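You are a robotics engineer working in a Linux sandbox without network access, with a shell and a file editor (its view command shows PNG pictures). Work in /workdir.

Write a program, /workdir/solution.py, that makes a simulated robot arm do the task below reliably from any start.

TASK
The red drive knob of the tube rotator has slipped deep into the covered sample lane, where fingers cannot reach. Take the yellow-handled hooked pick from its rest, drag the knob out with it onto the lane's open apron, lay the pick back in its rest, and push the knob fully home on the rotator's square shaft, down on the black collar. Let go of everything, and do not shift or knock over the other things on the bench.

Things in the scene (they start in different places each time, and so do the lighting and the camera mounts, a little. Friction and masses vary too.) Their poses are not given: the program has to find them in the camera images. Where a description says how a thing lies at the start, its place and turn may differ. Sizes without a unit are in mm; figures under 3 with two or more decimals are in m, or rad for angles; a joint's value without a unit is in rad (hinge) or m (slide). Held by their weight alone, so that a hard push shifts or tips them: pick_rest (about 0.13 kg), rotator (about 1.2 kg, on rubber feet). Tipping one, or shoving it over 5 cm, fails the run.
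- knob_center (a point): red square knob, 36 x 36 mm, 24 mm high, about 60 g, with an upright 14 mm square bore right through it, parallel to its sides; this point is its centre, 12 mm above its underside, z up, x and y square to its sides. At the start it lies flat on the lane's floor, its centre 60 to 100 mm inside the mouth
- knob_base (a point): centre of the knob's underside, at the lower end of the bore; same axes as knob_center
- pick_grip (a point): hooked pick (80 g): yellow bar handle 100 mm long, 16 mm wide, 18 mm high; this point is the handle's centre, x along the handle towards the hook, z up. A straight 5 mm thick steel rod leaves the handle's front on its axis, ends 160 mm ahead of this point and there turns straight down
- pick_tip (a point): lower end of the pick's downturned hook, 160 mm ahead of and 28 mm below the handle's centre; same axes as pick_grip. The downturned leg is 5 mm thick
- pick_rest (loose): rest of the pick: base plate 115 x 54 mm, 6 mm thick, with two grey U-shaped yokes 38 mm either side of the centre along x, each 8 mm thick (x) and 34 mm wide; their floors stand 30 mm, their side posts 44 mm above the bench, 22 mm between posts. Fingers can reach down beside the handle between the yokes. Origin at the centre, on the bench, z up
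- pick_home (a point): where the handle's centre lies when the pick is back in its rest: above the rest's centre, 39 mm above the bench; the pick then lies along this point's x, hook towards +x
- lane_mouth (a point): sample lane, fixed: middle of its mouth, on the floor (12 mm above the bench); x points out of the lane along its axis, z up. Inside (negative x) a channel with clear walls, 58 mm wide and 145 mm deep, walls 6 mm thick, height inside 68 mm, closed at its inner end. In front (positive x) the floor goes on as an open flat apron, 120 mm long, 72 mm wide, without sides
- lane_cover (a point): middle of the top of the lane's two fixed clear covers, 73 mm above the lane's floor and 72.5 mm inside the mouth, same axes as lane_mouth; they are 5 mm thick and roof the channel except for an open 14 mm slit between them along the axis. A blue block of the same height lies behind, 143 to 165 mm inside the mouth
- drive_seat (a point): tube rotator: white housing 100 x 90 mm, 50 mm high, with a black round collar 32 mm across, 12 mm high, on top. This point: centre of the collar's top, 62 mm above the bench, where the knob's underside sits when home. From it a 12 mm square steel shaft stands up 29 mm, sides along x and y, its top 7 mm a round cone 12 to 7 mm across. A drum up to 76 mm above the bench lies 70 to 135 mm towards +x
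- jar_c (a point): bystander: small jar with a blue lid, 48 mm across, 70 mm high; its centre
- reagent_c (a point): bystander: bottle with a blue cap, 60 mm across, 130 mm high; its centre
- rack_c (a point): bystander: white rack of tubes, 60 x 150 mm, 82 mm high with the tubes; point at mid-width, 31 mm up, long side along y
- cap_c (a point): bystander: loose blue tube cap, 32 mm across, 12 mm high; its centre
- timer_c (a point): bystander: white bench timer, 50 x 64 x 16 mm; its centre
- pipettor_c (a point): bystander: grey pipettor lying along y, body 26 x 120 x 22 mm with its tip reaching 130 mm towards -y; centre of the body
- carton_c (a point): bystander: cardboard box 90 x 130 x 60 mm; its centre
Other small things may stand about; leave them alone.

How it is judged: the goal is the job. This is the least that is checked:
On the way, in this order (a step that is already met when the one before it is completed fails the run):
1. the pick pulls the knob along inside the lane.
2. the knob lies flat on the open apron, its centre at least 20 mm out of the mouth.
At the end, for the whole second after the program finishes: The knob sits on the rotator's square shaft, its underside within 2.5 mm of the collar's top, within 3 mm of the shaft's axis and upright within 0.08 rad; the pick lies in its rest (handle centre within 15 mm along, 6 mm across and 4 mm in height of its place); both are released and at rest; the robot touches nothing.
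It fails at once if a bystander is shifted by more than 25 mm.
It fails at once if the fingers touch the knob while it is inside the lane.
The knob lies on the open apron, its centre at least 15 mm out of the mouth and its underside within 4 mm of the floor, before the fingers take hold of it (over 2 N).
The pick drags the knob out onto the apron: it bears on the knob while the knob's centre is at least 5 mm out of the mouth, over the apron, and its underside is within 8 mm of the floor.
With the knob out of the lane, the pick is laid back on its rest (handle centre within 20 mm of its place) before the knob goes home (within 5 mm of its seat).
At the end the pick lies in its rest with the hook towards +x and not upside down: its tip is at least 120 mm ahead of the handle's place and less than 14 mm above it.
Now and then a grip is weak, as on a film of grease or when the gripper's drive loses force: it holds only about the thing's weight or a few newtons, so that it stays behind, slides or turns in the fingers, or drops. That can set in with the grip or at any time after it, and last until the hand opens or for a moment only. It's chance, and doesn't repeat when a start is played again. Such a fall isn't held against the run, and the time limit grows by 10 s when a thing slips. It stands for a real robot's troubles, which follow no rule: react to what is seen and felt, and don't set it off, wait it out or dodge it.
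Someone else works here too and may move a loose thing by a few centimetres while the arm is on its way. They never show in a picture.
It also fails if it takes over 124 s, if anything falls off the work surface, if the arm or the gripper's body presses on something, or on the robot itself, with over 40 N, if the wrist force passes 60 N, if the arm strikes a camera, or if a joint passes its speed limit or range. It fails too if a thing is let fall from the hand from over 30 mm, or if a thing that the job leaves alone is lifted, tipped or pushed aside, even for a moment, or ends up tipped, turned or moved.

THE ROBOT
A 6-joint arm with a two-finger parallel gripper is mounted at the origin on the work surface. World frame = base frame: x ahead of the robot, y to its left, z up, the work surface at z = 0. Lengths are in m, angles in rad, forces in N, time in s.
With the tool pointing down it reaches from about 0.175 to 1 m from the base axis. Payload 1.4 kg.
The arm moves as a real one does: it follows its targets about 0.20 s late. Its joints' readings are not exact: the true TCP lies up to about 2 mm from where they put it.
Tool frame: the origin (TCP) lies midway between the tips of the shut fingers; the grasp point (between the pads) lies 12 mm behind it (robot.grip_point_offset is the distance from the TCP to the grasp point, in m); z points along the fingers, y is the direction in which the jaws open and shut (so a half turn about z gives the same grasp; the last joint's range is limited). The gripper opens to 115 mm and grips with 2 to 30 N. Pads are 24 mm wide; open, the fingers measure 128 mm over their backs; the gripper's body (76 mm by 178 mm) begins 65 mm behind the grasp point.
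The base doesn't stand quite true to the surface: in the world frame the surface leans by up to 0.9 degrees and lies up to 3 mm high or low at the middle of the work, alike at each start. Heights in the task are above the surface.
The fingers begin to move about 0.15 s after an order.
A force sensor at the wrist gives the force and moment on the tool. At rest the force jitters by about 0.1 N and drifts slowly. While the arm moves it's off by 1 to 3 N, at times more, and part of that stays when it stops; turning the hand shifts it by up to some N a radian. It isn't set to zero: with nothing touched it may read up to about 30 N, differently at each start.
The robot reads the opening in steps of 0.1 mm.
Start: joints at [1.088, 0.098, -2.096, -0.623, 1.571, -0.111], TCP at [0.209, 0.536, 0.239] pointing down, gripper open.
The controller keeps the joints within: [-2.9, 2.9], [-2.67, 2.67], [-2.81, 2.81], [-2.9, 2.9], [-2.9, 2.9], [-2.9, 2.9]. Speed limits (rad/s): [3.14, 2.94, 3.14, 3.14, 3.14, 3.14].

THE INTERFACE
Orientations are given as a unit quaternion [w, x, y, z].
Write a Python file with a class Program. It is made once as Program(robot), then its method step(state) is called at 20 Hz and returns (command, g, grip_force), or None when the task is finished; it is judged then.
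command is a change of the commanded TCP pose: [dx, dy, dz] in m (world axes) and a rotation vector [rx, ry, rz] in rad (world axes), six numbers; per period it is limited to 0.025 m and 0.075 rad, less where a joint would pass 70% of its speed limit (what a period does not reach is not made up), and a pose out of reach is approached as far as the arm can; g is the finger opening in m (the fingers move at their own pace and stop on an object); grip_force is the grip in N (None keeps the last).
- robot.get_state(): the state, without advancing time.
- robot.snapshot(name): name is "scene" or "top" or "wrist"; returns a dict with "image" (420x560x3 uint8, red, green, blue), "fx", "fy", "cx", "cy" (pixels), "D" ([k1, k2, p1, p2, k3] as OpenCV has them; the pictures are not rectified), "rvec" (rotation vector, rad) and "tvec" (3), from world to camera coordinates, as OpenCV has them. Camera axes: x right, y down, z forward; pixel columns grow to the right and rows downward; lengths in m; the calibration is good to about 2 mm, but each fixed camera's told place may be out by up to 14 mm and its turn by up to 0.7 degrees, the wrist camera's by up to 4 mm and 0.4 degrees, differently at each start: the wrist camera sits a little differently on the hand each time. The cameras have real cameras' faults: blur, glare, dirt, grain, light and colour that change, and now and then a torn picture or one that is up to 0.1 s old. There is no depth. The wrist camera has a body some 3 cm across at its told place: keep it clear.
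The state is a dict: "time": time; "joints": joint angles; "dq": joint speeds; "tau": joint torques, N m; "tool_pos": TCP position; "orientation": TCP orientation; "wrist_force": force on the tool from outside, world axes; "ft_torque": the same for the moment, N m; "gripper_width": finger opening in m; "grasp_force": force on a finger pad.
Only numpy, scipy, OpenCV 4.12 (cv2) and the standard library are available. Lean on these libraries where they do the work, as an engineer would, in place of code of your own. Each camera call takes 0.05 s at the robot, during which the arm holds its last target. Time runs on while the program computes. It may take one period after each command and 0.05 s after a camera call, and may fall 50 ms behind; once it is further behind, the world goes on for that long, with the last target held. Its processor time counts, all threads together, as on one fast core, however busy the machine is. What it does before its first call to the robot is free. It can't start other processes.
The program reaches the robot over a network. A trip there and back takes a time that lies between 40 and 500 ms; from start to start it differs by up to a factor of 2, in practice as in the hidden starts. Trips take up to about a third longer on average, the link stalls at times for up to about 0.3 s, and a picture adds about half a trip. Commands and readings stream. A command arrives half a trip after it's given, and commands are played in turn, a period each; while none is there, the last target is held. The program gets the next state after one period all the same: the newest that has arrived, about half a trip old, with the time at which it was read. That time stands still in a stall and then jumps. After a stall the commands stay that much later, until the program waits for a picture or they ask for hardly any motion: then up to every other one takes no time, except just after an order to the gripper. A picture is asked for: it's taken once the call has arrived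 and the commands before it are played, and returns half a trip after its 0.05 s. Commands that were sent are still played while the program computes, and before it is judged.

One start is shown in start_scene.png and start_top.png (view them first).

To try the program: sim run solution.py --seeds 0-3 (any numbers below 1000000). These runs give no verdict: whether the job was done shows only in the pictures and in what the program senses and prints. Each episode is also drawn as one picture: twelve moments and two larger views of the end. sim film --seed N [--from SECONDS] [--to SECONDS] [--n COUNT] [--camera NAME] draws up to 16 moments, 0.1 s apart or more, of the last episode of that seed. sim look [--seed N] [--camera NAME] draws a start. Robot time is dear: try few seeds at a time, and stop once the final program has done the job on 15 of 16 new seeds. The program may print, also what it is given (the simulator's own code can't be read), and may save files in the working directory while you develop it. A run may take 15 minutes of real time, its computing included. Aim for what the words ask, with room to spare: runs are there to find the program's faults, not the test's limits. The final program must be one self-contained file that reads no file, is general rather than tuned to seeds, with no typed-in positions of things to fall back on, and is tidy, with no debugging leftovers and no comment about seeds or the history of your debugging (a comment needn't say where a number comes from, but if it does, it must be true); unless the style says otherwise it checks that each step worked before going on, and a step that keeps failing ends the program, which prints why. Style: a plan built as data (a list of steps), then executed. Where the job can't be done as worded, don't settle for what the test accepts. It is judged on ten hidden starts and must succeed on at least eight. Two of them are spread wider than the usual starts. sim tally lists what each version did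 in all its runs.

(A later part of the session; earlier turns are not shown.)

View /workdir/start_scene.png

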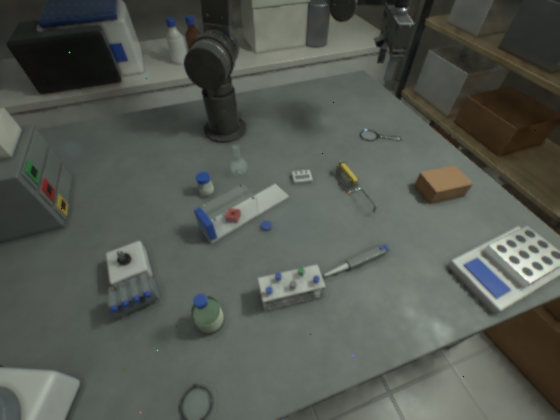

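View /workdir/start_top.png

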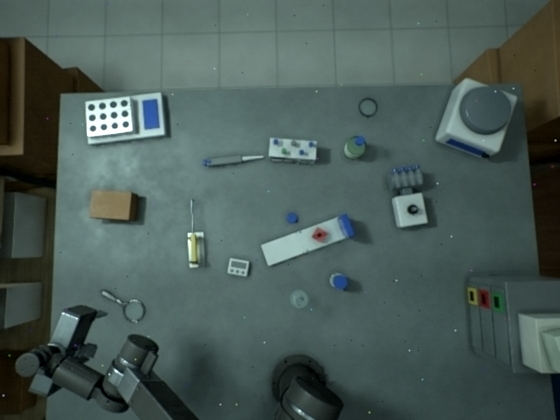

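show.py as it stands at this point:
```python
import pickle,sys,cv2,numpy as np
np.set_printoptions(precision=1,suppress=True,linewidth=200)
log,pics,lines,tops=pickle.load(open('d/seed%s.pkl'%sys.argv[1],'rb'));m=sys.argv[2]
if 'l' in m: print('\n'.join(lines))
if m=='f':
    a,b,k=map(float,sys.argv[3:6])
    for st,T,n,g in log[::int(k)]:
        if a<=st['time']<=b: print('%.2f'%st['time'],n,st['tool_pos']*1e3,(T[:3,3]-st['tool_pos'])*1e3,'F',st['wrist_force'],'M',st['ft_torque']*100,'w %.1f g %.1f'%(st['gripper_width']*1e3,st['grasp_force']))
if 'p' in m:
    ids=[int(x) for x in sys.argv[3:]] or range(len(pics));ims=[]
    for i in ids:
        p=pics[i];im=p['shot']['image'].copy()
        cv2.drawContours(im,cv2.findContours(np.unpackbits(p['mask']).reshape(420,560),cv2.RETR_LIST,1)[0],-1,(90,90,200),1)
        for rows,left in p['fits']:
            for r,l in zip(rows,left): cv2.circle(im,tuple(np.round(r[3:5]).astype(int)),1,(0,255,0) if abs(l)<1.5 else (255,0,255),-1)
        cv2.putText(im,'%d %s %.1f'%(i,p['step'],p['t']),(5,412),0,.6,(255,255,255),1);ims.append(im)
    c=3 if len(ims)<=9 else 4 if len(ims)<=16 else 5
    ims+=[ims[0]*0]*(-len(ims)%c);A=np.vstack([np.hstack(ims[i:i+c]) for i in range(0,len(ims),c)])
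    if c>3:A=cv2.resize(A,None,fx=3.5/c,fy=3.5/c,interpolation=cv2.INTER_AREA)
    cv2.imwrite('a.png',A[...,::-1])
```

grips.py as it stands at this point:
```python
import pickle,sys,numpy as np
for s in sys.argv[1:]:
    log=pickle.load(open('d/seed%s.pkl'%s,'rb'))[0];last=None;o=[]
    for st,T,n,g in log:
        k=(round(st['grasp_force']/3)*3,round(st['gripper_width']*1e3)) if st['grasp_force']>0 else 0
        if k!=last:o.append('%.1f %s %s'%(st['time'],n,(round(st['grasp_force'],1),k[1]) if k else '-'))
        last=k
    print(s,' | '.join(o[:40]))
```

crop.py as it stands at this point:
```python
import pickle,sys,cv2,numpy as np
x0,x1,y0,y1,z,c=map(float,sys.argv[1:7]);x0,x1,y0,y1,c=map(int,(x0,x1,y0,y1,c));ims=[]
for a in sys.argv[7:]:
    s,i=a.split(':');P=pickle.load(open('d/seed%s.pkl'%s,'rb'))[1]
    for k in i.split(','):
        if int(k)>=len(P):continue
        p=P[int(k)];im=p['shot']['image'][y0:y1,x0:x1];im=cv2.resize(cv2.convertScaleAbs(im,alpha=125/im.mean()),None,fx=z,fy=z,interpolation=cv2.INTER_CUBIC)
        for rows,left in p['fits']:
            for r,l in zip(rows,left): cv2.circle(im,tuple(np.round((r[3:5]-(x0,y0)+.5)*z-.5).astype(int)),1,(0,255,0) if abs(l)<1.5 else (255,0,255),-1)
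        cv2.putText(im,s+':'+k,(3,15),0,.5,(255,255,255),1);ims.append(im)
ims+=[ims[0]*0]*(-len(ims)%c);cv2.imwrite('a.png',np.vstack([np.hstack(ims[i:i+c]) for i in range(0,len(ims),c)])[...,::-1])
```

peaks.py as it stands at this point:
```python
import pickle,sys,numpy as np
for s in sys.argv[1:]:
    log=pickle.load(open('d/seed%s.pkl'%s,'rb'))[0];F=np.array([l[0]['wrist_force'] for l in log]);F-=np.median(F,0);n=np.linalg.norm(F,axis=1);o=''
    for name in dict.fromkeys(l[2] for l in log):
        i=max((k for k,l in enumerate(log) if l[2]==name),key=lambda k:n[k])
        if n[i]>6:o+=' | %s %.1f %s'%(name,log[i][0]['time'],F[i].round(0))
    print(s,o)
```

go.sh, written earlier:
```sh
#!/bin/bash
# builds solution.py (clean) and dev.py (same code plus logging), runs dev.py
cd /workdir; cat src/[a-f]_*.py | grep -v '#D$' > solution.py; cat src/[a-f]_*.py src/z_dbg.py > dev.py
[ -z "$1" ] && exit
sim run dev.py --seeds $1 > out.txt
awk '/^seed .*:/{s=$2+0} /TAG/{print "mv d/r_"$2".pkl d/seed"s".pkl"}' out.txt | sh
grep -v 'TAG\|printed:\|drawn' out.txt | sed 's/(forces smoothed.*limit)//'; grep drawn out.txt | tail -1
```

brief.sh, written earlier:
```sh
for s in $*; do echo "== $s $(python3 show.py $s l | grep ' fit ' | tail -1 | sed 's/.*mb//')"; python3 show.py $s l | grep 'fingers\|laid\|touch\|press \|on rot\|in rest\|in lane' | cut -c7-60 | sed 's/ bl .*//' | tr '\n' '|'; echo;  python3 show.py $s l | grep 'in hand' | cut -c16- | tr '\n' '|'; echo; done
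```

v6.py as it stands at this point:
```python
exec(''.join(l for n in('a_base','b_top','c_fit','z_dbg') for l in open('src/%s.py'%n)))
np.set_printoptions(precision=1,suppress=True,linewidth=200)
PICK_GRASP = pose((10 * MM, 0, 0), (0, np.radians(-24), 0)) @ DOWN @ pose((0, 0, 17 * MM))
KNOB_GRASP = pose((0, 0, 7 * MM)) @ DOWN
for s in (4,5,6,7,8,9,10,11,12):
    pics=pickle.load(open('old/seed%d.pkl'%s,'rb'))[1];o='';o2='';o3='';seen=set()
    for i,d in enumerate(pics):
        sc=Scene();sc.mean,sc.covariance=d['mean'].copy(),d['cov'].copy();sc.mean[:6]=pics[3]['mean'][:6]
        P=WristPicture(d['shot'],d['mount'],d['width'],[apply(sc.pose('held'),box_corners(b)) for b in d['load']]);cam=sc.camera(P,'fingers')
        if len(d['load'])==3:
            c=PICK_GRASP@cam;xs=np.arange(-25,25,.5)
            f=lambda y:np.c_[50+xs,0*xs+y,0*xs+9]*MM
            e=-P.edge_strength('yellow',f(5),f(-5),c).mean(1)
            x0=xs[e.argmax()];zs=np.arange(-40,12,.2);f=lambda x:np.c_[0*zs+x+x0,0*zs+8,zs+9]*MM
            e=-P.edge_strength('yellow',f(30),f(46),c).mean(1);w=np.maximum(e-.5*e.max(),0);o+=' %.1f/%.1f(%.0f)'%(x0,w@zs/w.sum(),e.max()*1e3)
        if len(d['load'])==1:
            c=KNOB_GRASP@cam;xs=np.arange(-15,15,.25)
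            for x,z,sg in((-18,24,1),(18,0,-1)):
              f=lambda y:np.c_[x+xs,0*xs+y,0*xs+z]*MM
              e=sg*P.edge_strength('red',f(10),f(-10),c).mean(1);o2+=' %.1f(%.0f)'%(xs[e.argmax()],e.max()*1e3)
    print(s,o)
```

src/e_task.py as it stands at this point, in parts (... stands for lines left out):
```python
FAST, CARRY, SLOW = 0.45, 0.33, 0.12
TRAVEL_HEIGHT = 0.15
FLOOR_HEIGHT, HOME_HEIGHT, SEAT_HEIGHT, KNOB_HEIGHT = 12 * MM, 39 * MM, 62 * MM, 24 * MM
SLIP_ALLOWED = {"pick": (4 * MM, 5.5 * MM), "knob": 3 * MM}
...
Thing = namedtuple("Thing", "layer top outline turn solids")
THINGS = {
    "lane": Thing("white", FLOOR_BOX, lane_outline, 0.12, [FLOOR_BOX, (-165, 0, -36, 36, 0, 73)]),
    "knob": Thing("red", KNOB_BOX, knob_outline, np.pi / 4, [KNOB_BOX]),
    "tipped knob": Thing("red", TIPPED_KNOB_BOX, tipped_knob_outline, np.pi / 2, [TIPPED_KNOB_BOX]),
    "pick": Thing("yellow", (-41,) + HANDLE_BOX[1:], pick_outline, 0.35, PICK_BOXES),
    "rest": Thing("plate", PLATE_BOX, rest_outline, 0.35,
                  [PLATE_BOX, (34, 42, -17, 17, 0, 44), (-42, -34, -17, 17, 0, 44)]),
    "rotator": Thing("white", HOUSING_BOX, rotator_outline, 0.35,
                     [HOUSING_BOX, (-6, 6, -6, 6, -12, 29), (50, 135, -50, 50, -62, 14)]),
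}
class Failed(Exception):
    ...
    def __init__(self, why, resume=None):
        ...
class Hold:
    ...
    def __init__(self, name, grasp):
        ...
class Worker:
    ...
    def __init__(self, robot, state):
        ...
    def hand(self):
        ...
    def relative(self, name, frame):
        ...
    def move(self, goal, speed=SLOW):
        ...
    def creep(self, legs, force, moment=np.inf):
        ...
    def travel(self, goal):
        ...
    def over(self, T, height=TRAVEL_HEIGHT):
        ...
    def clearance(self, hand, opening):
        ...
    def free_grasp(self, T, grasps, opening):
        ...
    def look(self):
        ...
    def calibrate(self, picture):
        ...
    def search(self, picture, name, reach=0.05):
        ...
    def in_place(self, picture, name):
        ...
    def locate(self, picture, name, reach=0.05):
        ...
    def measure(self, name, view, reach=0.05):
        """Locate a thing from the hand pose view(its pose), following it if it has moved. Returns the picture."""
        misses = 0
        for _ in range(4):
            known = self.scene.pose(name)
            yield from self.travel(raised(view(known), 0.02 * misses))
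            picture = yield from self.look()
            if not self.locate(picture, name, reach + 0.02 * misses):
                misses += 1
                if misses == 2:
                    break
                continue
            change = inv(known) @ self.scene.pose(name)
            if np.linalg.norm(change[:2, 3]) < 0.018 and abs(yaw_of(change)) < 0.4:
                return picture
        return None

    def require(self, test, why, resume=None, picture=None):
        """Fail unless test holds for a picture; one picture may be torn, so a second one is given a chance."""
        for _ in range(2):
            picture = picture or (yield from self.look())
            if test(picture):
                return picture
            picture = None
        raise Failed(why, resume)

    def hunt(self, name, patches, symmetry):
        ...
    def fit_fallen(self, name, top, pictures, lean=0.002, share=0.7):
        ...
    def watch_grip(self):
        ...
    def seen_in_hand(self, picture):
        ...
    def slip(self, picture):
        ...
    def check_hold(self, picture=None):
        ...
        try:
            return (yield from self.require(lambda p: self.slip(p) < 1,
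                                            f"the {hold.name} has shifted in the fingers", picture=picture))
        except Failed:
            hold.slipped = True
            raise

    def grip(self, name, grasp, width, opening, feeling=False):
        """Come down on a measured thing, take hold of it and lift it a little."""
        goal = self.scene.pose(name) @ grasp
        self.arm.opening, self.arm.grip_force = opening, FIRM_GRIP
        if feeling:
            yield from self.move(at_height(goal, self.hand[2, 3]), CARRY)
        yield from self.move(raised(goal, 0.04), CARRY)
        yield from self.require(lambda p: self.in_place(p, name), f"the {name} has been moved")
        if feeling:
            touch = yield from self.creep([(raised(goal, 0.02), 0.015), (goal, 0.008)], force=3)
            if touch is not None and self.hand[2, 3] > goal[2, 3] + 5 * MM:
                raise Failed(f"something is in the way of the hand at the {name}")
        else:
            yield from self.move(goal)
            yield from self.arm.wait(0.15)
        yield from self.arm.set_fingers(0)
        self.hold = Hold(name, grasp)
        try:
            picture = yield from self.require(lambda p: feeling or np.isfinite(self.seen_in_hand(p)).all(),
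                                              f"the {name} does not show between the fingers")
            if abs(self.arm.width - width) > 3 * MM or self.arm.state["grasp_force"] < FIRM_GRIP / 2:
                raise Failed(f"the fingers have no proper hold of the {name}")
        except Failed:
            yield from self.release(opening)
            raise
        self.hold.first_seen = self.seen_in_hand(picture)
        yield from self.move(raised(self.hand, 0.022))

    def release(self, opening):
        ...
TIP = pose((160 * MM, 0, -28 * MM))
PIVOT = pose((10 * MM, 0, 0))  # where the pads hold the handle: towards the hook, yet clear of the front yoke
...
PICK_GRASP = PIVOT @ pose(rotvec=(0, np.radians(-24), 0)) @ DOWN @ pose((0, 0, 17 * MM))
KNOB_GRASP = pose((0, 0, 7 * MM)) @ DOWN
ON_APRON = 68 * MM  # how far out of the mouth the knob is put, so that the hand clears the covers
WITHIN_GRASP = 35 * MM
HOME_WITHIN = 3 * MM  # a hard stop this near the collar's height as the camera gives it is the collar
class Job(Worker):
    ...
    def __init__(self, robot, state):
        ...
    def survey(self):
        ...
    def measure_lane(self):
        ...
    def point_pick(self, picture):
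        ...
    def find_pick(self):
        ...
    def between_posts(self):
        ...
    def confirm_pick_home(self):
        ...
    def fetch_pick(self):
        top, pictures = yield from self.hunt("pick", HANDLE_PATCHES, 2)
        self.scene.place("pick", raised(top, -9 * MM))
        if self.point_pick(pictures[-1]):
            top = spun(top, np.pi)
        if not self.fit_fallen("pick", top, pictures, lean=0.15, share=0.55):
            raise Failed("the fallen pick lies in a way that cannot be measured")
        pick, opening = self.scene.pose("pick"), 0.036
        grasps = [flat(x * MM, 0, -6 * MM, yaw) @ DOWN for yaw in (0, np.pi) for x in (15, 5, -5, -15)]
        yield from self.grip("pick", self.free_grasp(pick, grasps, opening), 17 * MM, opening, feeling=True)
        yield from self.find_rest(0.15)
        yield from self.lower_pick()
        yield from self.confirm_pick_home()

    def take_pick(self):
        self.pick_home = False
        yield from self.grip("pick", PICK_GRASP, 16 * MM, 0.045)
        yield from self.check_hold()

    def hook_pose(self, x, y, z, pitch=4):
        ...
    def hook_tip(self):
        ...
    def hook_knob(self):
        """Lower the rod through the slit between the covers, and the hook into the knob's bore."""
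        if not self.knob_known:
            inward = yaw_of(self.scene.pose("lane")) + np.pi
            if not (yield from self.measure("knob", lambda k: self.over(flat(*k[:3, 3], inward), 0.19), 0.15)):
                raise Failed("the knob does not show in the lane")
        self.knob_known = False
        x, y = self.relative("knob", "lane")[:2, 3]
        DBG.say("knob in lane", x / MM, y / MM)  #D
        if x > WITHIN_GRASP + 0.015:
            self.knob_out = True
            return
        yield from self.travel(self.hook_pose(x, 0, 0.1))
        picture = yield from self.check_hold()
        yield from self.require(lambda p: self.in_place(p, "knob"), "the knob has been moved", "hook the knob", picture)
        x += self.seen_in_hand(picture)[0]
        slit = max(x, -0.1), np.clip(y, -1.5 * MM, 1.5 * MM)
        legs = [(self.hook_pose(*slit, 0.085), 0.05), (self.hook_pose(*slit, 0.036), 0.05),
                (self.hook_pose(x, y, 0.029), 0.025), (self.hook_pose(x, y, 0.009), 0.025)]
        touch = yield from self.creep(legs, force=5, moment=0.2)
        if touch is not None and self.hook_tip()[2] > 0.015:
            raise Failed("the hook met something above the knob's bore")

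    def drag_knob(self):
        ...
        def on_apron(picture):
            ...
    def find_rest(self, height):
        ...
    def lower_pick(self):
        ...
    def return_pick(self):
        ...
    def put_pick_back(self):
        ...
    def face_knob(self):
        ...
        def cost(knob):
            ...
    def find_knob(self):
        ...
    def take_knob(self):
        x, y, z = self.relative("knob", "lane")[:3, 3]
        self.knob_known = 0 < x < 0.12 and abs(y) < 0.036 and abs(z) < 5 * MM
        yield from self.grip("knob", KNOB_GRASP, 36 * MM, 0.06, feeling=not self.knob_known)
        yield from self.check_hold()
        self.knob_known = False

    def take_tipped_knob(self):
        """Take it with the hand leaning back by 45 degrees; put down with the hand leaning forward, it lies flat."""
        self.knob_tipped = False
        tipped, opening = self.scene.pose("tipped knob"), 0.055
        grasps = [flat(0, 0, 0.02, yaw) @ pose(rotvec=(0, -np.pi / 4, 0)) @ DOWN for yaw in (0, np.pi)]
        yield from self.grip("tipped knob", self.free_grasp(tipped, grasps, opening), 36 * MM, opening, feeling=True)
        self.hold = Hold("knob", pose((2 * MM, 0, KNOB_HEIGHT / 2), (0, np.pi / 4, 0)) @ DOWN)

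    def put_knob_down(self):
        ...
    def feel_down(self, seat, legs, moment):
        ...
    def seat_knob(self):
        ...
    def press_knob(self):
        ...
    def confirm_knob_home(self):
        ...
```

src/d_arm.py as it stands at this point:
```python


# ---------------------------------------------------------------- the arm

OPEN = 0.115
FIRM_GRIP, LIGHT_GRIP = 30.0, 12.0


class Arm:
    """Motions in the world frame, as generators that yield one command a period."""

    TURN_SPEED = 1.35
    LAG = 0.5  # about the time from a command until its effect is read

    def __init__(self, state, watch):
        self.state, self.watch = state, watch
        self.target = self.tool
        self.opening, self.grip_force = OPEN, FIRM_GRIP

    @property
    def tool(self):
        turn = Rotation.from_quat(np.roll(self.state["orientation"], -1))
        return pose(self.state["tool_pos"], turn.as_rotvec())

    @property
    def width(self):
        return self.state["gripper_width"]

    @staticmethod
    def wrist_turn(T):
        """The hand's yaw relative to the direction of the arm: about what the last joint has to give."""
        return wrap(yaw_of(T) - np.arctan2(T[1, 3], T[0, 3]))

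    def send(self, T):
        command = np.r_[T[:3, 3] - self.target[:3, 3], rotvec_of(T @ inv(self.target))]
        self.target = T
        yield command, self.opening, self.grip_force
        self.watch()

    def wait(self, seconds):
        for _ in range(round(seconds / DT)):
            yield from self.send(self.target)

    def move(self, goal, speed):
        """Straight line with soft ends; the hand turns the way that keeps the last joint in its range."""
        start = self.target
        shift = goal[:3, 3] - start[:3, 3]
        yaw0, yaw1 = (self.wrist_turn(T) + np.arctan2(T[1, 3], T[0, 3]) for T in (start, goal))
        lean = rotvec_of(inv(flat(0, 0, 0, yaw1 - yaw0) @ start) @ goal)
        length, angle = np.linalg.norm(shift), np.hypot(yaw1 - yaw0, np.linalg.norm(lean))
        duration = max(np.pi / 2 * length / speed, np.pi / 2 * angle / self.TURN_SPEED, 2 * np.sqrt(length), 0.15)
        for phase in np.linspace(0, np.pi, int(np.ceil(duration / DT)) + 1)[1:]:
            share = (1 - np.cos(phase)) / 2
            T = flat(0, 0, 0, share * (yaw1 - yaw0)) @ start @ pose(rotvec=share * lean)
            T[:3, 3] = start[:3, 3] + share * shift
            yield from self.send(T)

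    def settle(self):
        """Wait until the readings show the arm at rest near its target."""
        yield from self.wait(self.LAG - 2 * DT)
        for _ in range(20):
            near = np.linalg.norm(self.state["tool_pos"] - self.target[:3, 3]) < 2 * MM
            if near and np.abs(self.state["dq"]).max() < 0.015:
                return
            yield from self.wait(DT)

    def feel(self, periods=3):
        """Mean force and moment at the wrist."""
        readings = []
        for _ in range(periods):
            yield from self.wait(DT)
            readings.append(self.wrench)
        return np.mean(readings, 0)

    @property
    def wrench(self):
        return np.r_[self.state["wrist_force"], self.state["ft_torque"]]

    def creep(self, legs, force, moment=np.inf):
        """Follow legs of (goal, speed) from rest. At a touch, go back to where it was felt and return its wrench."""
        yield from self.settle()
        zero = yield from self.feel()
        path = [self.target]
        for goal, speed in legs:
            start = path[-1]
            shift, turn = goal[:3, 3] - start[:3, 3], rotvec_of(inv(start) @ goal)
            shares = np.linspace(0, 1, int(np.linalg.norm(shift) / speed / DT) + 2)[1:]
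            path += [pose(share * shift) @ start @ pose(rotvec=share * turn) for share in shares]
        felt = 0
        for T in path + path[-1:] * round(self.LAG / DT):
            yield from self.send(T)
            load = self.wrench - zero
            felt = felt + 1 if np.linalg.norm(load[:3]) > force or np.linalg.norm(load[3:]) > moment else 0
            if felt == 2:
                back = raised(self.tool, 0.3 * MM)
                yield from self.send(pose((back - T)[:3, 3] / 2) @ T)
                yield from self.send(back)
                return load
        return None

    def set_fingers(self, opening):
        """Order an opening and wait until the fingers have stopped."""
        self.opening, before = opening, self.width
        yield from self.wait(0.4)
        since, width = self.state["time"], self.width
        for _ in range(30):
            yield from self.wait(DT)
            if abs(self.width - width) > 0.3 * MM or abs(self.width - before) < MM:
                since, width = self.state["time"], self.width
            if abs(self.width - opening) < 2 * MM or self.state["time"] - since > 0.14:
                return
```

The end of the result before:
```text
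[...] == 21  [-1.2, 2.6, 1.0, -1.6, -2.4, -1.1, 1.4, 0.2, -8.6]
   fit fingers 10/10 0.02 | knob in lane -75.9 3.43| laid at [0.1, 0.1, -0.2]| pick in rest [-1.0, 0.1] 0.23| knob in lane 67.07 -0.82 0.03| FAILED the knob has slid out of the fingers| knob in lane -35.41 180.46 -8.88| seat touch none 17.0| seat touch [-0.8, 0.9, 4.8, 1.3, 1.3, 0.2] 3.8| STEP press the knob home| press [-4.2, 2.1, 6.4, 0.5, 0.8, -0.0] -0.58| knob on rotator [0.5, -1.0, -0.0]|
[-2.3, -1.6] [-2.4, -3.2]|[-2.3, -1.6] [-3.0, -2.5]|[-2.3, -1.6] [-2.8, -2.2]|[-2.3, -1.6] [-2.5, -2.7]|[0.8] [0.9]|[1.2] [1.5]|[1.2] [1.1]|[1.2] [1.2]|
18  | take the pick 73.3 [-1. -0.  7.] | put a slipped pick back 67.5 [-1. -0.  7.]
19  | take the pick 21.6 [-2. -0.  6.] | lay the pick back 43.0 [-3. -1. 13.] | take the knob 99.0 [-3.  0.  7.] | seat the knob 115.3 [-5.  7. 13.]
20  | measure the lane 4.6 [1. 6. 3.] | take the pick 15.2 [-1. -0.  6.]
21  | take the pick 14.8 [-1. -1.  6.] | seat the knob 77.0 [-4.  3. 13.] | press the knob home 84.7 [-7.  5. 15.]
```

```bash
cd /workdir; mkdir -p old5; cp d/seed{18,19,20,21}.pkl old5/; python3 show.py 20 l | sed -n '/lay the/,$p' | head -30| cut -c1-110; python3 show.py 18 l | sed -n 28,58p | cut -c1-110; python3 grips.py 19; python3 crop.py 60 500 0 400 .85 5 18:6,7,8,10,11,12 20:2,3,8,9,10,11,12,13,14
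```

View /workdir/a.png

```text
 28.34 STEP lay the pick back
 30.80 PIC 8
 30.80 search rest 0.78 [1.5, 0.0] -0.0
 30.80   fit rest 47/47 0.3 [424.4, 354.1, -0.0, -11.5, -0.0, -0.0] bl [0.0, 0.0] mb [-1.5, 0.3, 1.5, -1.3, 0.
 30.80 in hand [-3.6, -6.6] [-3.7, -8.3]
 32.32 PIC 9
 32.32 search rest 0.83 [-17.5, 26.9] -4.46
 33.29 PIC 10
 33.29 search rest 0.83 [-17.5, 26.9] -4.46
 33.29 FAILED the rest has been moved
 33.29 STEP lay the pick back
 35.14 PIC 11
 35.14 search rest 0.39 [-18.1, 26.3] -6.68
 36.43 PIC 12
 36.43 search rest 0.39 [-18.1, 26.3] -6.68
 36.43 FAILED the rest cannot be found
 36.43 STEP put a slipped pick back
 37.58 PIC 13
 37.58 in hand [-3.6, -6.6] [-3.6, -8.1]
 38.83 PIC 14
 38.83 search rest 0.39 [-18.1, 26.3] -6.68
 40.08 PIC 15
 40.08 search rest 0.45 [-15.4, 27.6] -2.23
 40.08 FAILED the rest cannot be found
 40.08 STEP put a slipped pick back
 41.25 PIC 16
 41.25 in hand [-3.6, -6.6] [-3.6, -8.4]
 42.50 PIC 17
 42.50 search rest 0.4 [-18.1, 26.3] -6.68
 43.74 PIC 18
 16.39 STEP put a slipped pick back
 16.66 FAILED the pick has slid out of the fingers
 16.66 STEP find the pick
 18.17 PIC 6
 18.17 search pick 0.84 [1.5, 6.0] 0.0
 18.17   fit pick 36/36 0.21 [398.0, 274.0, 39.0, 7.9, -0.0, 0.0] bl [0.3, -0.7] mb [-1.5, -0.6, 1.3, -0.7, -1
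 18.17 pick in rest [-0.9, 5.5] 1.56
 18.17 search rest 0.74 [-5.0, 5.6] 4.46
 18.17   fit rest 49/58 0.55 [394.8, 273.8, 0.0, 10.3, 0.0, 0.0] bl [0.0, 0.0] mb [-1.5, -0.6, 1.3, -0.6, -1.5
 18.17 pick in rest [3.1, -0.2] -2.4
 18.17 band 0.28999999165534973 0.009999999776482582
 18.17 STEP take the pick
 19.61 PIC 7
 19.61 search pick 0.61 [0.0, 0.0] 0.0
 21.82 PIC 8
 22.86 PIC 9
 22.86 in hand [-2.1, -4.6] [-2.1, -4.0]
 22.86 STEP hook the knob
 26.73 PIC 10
 26.73 search knob 0.8 [1.5, -1.5] 0.0
 26.73   fit knob 32/32 0.17 [420.1, -213.3, 12.0, 105.1, 0.0, -0.0] bl [-0.7, -1.1] mb [-1.5, -0.6, 1.3, -0.6
 26.73 knob in lane -60.27 0.14
 28.12 PIC 11
 28.12 in hand [-2.1, -4.6] [-2.4, -4.2]
 28.12 search knob 0.58 [4.5, 0.5] 6.43
 30.86 FAILED the hook met something above the knob's bore
 30.86 STEP put a slipped pick back
 31.78 PIC 12
 31.78 in hand [-2.1, -4.6] [-2.0, -1.5]
 34.84 PIC 13
 34.84 search rest 0.7 [0.0, -1.5] 0.0
19 0.0 survey the bench - | 13.2 take the pick (30.0, 16) | 14.4 take the pick (12.2, 16) | 14.8 take the pick - | 20.2 take the pick (0.5, 17) | 20.3 take the pick (30.0, 16) | 40.1 lay the pick back (12.0, 16) | 43.3 lay the pick back - | 50.8 take the knob (30.0, 36) | 54.5 seat the knob (2.0, 36) | 54.6 put a slipped knob down - | 66.7 take the pick (30.0, 16) | 87.4 lay the pick back (12.0, 16) | 91.1 lay the pick back - | 98.7 take the knob (30.0, 36) | 108.0 seat the knob (12.0, 36) | 115.6 seat the knob -
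```

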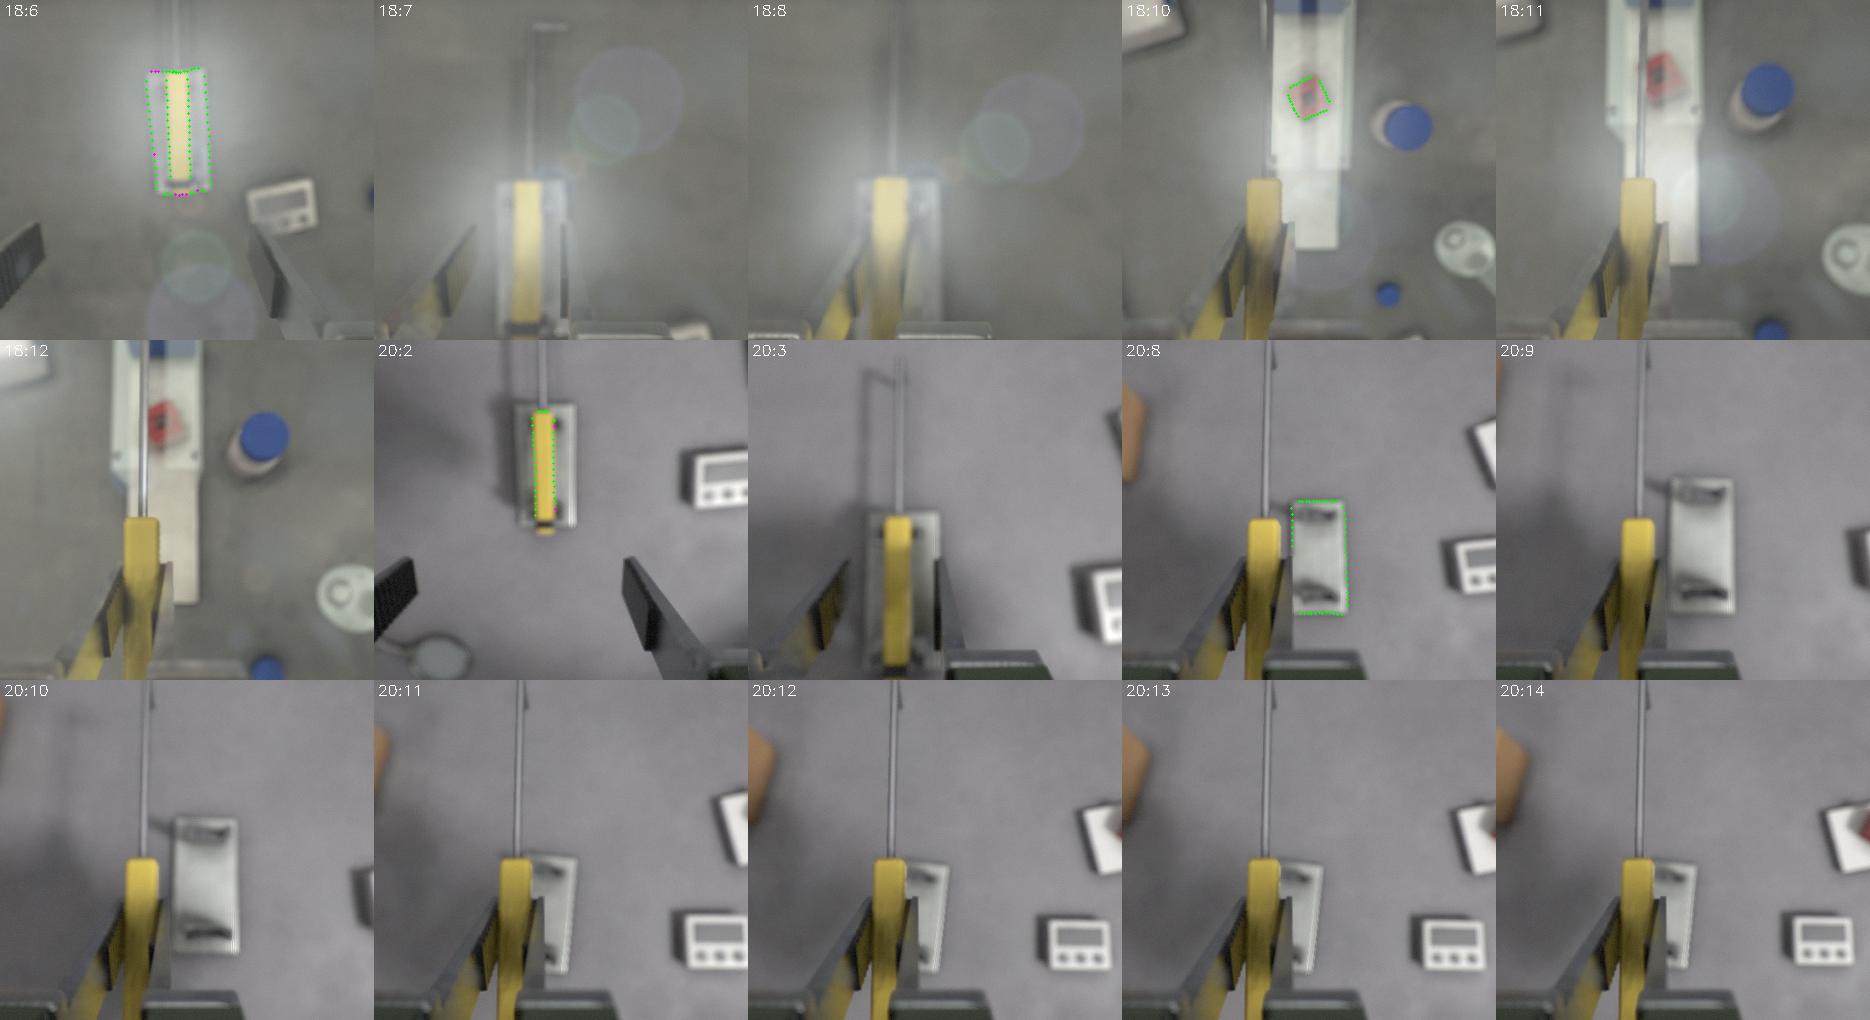

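```bash
cd /workdir; python3 - <<'E'
import pickle,numpy as np
for k in (18,19,21):
    log=pickle.load(open('d/seed%d.pkl'%k,'rb'))[0];l=max(log,key=lambda l:abs(l[0]['dq']).max());print(l[2],l[0]['dq'].round(1),np.abs([x[0]['joints'] for x in log]).max(0).round(2))
s=open('src/e_task.py').read()
a=s.index("        misses = 0\n");b=s.index("    def require")
s=s[:a]+'''        aside = False
        for _ in range(4):
            known = self.scene.pose(name)
            # After a miss, step aside: the hand or its load may have hidden the thing.
            yield from self.travel(raised(view(known) @ flat(0, -0.045, 0), 0.02) if aside else view(known))
            picture = yield from self.look()
            found = self.locate(picture, name, reach + 0.025 * aside)
            change = inv(known) @ self.scene.pose(name)
            if found and not aside and np.linalg.norm(change[:2, 3]) < 0.018 and abs(yaw_of(change)) < 0.4:
                return picture
            if aside and not found:
                break
            aside = not found
        return None

'''+s[b:]
s=s.replace("x += self.seen_in_hand(picture)[0]","x += (self.seen_in_hand(picture) - self.hold.first_seen)[0]")
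s=s.replace("def grip(self, name, grasp, width, opening","def grip(self, name, grasp, widths, opening").replace("take hold of it and lift it a little.","take hold of it at one of the widths (mm) and lift it a little.")
s=s.replace('''            if abs(self.arm.width - width) > 3 * MM or self.arm.state["grasp_force"] < FIRM_GRIP / 2:
                raise Failed(f"the fingers have no proper hold of the {name}")
''','''            if np.abs(self.arm.width / MM - np.array(widths)).min() > 1.2:
                raise Failed(f"the {name} is askew or on its side: it is {self.arm.width / MM:.1f} mm wide in the grip")
            if self.arm.state["grasp_force"] < FIRM_GRIP / 2:
                raise Failed(f"the grip on the {name} is weak")
''').replace("17 * MM, opening","(16, 18), opening").replace("PICK_GRASP, 16 * MM,","PICK_GRASP, (16,),").replace("36 * MM, 0.06","(36,), 0.06").replace("36 * MM, opening","(36,), opening")
open('src/e_task.py','w').write(s)
s=open('src/d_arm.py').read()
s=s.replace('''        duration = max(''','''        angle = max(angle, 0.75 * abs(self.wrist_turn(goal) - self.wrist_turn(start)))
        duration = max(''');open('src/d_arm.py','w').write(s)
E
echo "[('hook the knob',1.0,0.6,1),('hook the knob',1.0,0.45,2),('seat the knob',1.45,4,8),('lay the pick back',0.2,'rest',1)]" > faults.txt
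./go.sh 22-25; sh brief.sh $(seq 22 25); python3 peaks.py $(seq 22 25)
```

```text
take the pick [-0.1  1.2 -0.1 -2.  -0.3 -0.1] [1.09 0.75 2.69 2.07 1.58 1.84]
find the knob [-0.8 -0.5 -0.6 -0.1 -0.  -2. ] [1.09 0.75 2.69 1.81 1.58 2.2 ]
take the pick [-0.1  1.1 -0.1 -1.9 -0.3 -0.1] [1.09 0.75 2.55 2.04 1.58 2.01]
seed 22: ran (65.58 s, 1.37 s of it while the program computed)
  peaks : {'wrist_N': 12.93, 'joint_speed': 0.48}
    FAULT ('hook the knob', 1.0, 0.45, 2) 15.9833
    Done: the knob is home on the shaft and the pick lies in its rest.
seed 23: ran (86.04 s, 1.51 s of it while the program computed)
  peaks : {'wrist_N': 23.13, 'joint_speed': 0.52}; upsets: ['rotator was moved 27 mm at 69.7 s']
    FAULT ('hook the knob', 1.0, 0.6, 1) 14.7
    19.1 s, hook the knob: the pick has shifted in the fingers
    Done: the knob is home on the shaft and the pick lies in its rest.
seed 24: ran (88.66 s, 1.61 s of it while the program computed)
  peaks : {'wrist_N': 18.27, 'joint_speed': 0.48}; upsets: ['rotator was moved 35 mm at 69.9 s']
    FAULT ('seat the knob', 1.45, 4, 8) 47.3
    49.2 s, seat the knob: the grip on the knob is weak
    50.1 s, put a slipped knob down: the knob has slid out of the fingers
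    Done: the knob is home on the shaft and the pick lies in its rest.
seed 25: ran (67.96 s, 1.42 s of it while the program computed)
  peaks : {'wrist_N': 18.33, 'joint_speed': 0.65}
    FAULT ('lay the pick back', 0.2, 'rest', 1) 29.65
    Done: the knob is home on the shaft and the pick lies in its rest.
4 run
seed 25 drawn, picture: /workdir/pics/film_45_25.png
== 22  [-1.8, 0.9, -1.9, 0.1, -0.3, 0.2, 1.2, -0.4, -12.5]
   fit fingers 10/10 0.13 | knob in lane -82.38 3.23| laid at [0.1, 0.2, 0.5]| pick in rest [0.8, 1.7] 0.42| knob in lane 64.37 -0.06 0.01| seat touch none 17.0| seat touch [-1.5, 1.2, 5.4, 2.6, 2.5, 0.2] -1.68| knob on rotator [0.2, -1.2, -0.0]|
[-1.1, 1.1] [-1.2, -0.5]|[-1.1, 1.1] [-1.8, 0.1]|[-1.1, 1.1] [-1.6, 0.3]|[-1.1, 1.1] [-1.2, 0.2]|[1.0] [0.5]|[1.0] [-1.3]|[1.0] [-1.8]|
== 23  [-1.7, -0.0, 2.6, 1.9, -0.8, 0.1, 1.2, 0.2, -12.5]
   fit fingers 10/10 0.04 | knob in lane -74.27 2.41| FAILED the pick has shifted in the fingers| laid at [1.0, 1.0, 11.9]| pick in rest [-0.2, 2.4] -0.1| knob in lane -73.56 3.43| laid at [0.3, 0.2, 1.3]| pick in rest [-0.4, 0.9] -0.09| knob in lane 71.39 -0.05 0.01| seat touch none 17.0| seat touch [-1.8, 1.3, 4.7, 2.5, 3.8, -0.1] -1.8| knob on rotator [-0.0, -0.3, -0.0]|
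[-3.0, -4.3] [-3.0, -6.2]|[-3.0, -4.3] [-4.8, -15.3]|[-3.0, -4.3] [-4.8, -14.1]|[-3.0, -4.3] [-4.8, -13.8]|[-2.5, -3.1] [-2.5, -4.7]|[-2.5, -3.1] [-2.8, -3.2]|[-2.5, -3.1] [-2.7, -3.4]|[-2.5, -3.1] [-2.6, -4.6]|[1.2] [1.3]|[1.2] [-0.7]|[1.2] [0.0]|
== 24  [1.4, 3.8, -0.5, -4.1, 1.9, -0.5, 2.8, 0.0, -6.2]
   fit fingers 10/10 0.1 | knob in lane -78.54 0.3| laid at [0.3, 0.3, 1.1]| pick in rest [-0.4, 0.9] -0.04| knob in lane 66.49 -1.4 0.01| FAILED the knob has slid out of the fingers| knob in lane 99.97 -86.71 -7.43| seat touch [-0.5, 0.2, -0.5, 0.3, 1.4, 0.0] 20.8| seat touch none 17.0| seat touch [-1.1, 0.8, 4.9, 2.3, 1.3, 0.2] 0.63| knob on rotator [0.6, -1.5, -0.1]|
[-2.4, -5.1] [-2.6, -5.7]|[-2.4, -5.1] [-3.1, -5.4]|[-2.4, -5.1] [-2.9, -5.4]|[-2.4, -5.1] [-2.7, -3.0]|[0.8] [0.6]|[2.8] [2.9]|[2.8] [3.2]|[2.8] [3.3]|
== 25  [0.8, -0.0, -0.2, -0.7, 3.2, 0.6, 1.7, 1.3, -10.6]
   fit fingers 10/10 0.04 | knob in lane -100.41 -1.34| laid at [0.2, 0.1, 1.9]| pick in rest [1.4, 0.0] 0.28| knob in lane 66.64 -0.49 -0.05| seat touch none 17.0| seat touch [-1.5, 1.5, 5.5, 3.1, 3.3, -0.0] -0.54| knob on rotator [0.8, -0.3, 0.0]|
[-2.6, -4.6] [-2.6, -5.5]|[-2.6, -4.6] [-2.6, -4.4]|[-2.6, -4.6] [-2.5, -4.5]|[-2.6, -4.6] [-2.5, -5.6]|[0.0] [0.1]|[0.0] [0.1]|[0.0] [0.3]|
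22  | lay the pick back 37.4 [-3. -2. 12.] | seat the knob 61.5 [-4.  3. 13.]
23  | take the pick 14.3 [-1. -1.  6.] | put a slipped pick back 28.8 [-4. -2. 23.] | lay the pick back 57.5 [-1. -1. 12.] | take the knob 66.9 [-2.  1.  5.] | seat the knob 82.0 [-5.  4. 11.]
24  | take the pick 15.7 [-1. -0.  6.] | lay the pick back 37.5 [-2. -1. 13.] | take the knob 47.0 [-2. -0.  7.] | seat the knob 84.5 [-6.  5. 17.]
25  | take the pick 15.0 [-2. -0.  7.] | lay the pick back 39.1 [-4. -2. 18.] | take the knob 49.1 [-1.  0.  7.] | seat the knob 63.5 [-8.  6. 16.]
```

```bash
cd /workdir; python3 show.py 23 f 24.5 29.6 3; f=$(sim film --seed 23 --from 24 --to 30 --n 12 | grep -o '/workdir.*png'); cp $f a.png
```

View /workdir/a.png

```text
24.63 put a slipped pick back [517.6 279.  108.8] [ 0.3 -0.8 -0.8] F [-8.8  3.5 -1.4] M [-0.6 22.7 31.9] w 15.9 g 18.0
24.78 put a slipped pick back [517.7 278.9 109. ] [ 0.2 -0.7 -1. ] F [-8.5  3.4 -1.2] M [ 1.7 22.2 33.3] w 15.9 g 18.0
24.94 put a slipped pick back [517.6 278.8 108.3] [  0.4  -0.6 -10.3] F [-8.9  3.2 -1.2] M [-0.4 21.9 33.4] w 15.9 g 18.0
25.07 put a slipped pick back [517.5 278.7 107.7] [ -4.9   0.4 -15.8] F [-8.7  3.5 -1. ] M [ 0.3 23.4 32.7] w 15.9 g 18.0
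25.25 put a slipped pick back [517.6 278.8 106.7] [-10.1   1.2 -21.1] F [-8.5  3.1 -1.3] M [-0.2 21.4 31.8] w 15.9 g 18.0
25.39 put a slipped pick back [517.2 278.5  99.7] [-14.5   2.2 -20.7] F [-9.1  3.6 -1.2] M [-0.6 21.8 31.5] w 15.9 g 18.0
25.53 put a slipped pick back [513.8 278.8  92.5] [-15.6   2.7 -20.3] F [-9.   3.  -1.5] M [-0.7 22.5 32.5] w 15.9 g 18.0
25.67 put a slipped pick back [509.  279.7  87.2] [-14.8   2.5 -22. ] F [-8.8  3.5 -1. ] M [ 0.6 23.4 32.2] w 15.9 g 18.0
25.79 put a slipped pick back [504.9 280.7  82.2] [-14.4   2.1 -24.3] F [-9.6  3.3 -1.3] M [ 2.4 21.7 32.9] w 15.9 g 18.0
25.98 put a slipped pick back [499.  281.8  73.5] [-11.9   1.6 -23.1] F [-8.9  3.5 -2.2] M [ 0.5 21.9 32.7] w 15.9 g 18.0
26.13 put a slipped pick back [494.8 282.5  66.4] [ -7.7   0.9 -16. ] F [-9.7  3.1 -1.5] M [-0.8 21.9 33.5] w 15.9 g 18.0
26.29 put a slipped pick back [490.8 283.1  58.8] [-3.7  0.2 -8.4] F [-9.   3.8 -0.8] M [-0.7 23.8 33.1] w 15.9 g 18.0
26.43 put a slipped pick back [487.7 283.5  52.1] [-0.5 -0.1 -1.7] F [-9.   3.6 -2.3] M [ 0.3 23.7 32.4] w 15.9 g 18.0
26.60 put a slipped pick back [486.6 283.6  50. ] [-3.5  0.4 -1.1] F [-9.2  3.7 -1. ] M [-0.5 22.8 31.9] w 15.9 g 18.0
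26.71 put a slipped pick back [486.8 283.8  50.3] [-7.6  0.9 -3. ] F [-9.   3.8 -1.1] M [-0.8 21.7 32.9] w 15.9 g 18.0
26.90 put a slipped pick back [486.3 284.1  50.4] [-7.2  0.6 -3.1] F [-8.6  3.9 -1.4] M [-1.1 20.3 33.3] w 15.9 g 18.0
27.00 put a slipped pick back [483.4 284.6  49.3] [-4.2  0.1 -2. ] F [-9.1  4.5 -1.7] M [ 0.1 21.9 33.5] w 15.9 g 12.0
27.19 put a slipped pick back [478.7 284.9  46.6] [ 0.4 -0.2  0.7] F [-9.1  3.6 -0.9] M [ 0.9 23.3 33.3] w 15.9 g 12.0
27.33 put a slipped pick back [478.7 285.1  46.8] [ 0.4 -0.5  0.5] F [-8.7  3.7 -1.1] M [-0.7 22.2 31.4] w 15.9 g 12.0
27.49 put a slipped pick back [478.7 285.1  46.9] [ 0.4 -0.5 -1.4] F [-8.7  3.4 -1.2] M [ 0.1 21.7 33.1] w 15.9 g 12.0
27.64 put a slipped pick back [478.7 285.1  46.9] [ 0.4 -0.5 -4.3] F [-8.9  3.5 -1.1] M [ 0.4 22.3 33. ] w 15.9 g 12.0
27.79 put a slipped pick back [478.6 285.1  46.7] [ 0.5 -0.4 -6.9] F [-8.9  3.5 -0.8] M [-1.1 21.4 32.6] w 15.9 g 12.0
27.94 put a slipped pick back [478.  284.8  44.4] [ 1.1 -0.1 -7.5] F [-8.9  3.9 -1.3] M [-1.5 22.5 33.3] w 15.9 g 12.0
28.09 put a slipped pick back [478.3 284.9  41.9] [ 0.9 -0.2 -7.9] F [-8.7  3.3 -1.9] M [-1.3 21.4 32.5] w 15.9 g 12.0
28.24 put a slipped pick back [478.5 285.   39.3] [ 0.7 -0.3 -8.1] F [-8.5  3.8 -1.3] M [-0.  21.9 32. ] w 15.9 g 12.0
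28.35 put a slipped pick back [478.5 285.1  37.3] [ 0.7 -0.4 -8.2] F [-8.3  3.7 -1.6] M [-1.1 23.2 31.8] w 15.9 g 12.0
28.55 put a slipped pick back [480.8 285.9  36.9] [-0.6 -0.3  0.3] F [-12.3   1.9  15.3] M [-41.2 -38.6  21. ] w 15.9 g 12.0
28.69 put a slipped pick back [482.2 286.6  36.5] [-2.1 -0.9  0.7] F [-13.4   1.3  21.8] M [-55.6 -72.1  18.3] w 15.9 g 12.0
28.84 put a slipped pick back [482.4 286.7  35. ] [-2.3 -1.   2.2] F [-12.1   1.8  19.5] M [-51.8 -81.5  19.6] w 15.9 g 12.0
28.99 put a slipped pick back [481.  286.6  35.1] [-0.9 -1.   2.1] F [-8.9  4.1 -0.8] M [-1.8 19.  33.7] w 17.0 g 0.0
29.13 put a slipped pick back [479.4 286.   35.6] [ 0.7 -0.4  1.6] F [-8.7  3.9 -0.5] M [-1.6 19.7 31. ] w 35.8 g 0.0
29.29 put a slipped pick back [479.5 286.1  36.1] [ 0.7 -0.4  2.5] F [-8.6  3.9 -0.3] M [-0.7 18.7 30.4] w 44.7 g 0.0
29.44 put a slipped pick back [479.6 286.2  36.4] [ 0.5 -0.5 19.4] F [-8.6  3.8 -0.5] M [-1.1 17.8 32.3] w 45.0 g 0.0
29.59 put a slipped pick back [479.6 286.2  36.6] [ 0.3 -0.5 40.4] F [-8.6  3.8 -0.4] M [-1.  16.4 31.9] w 45.0 g 0.0
```

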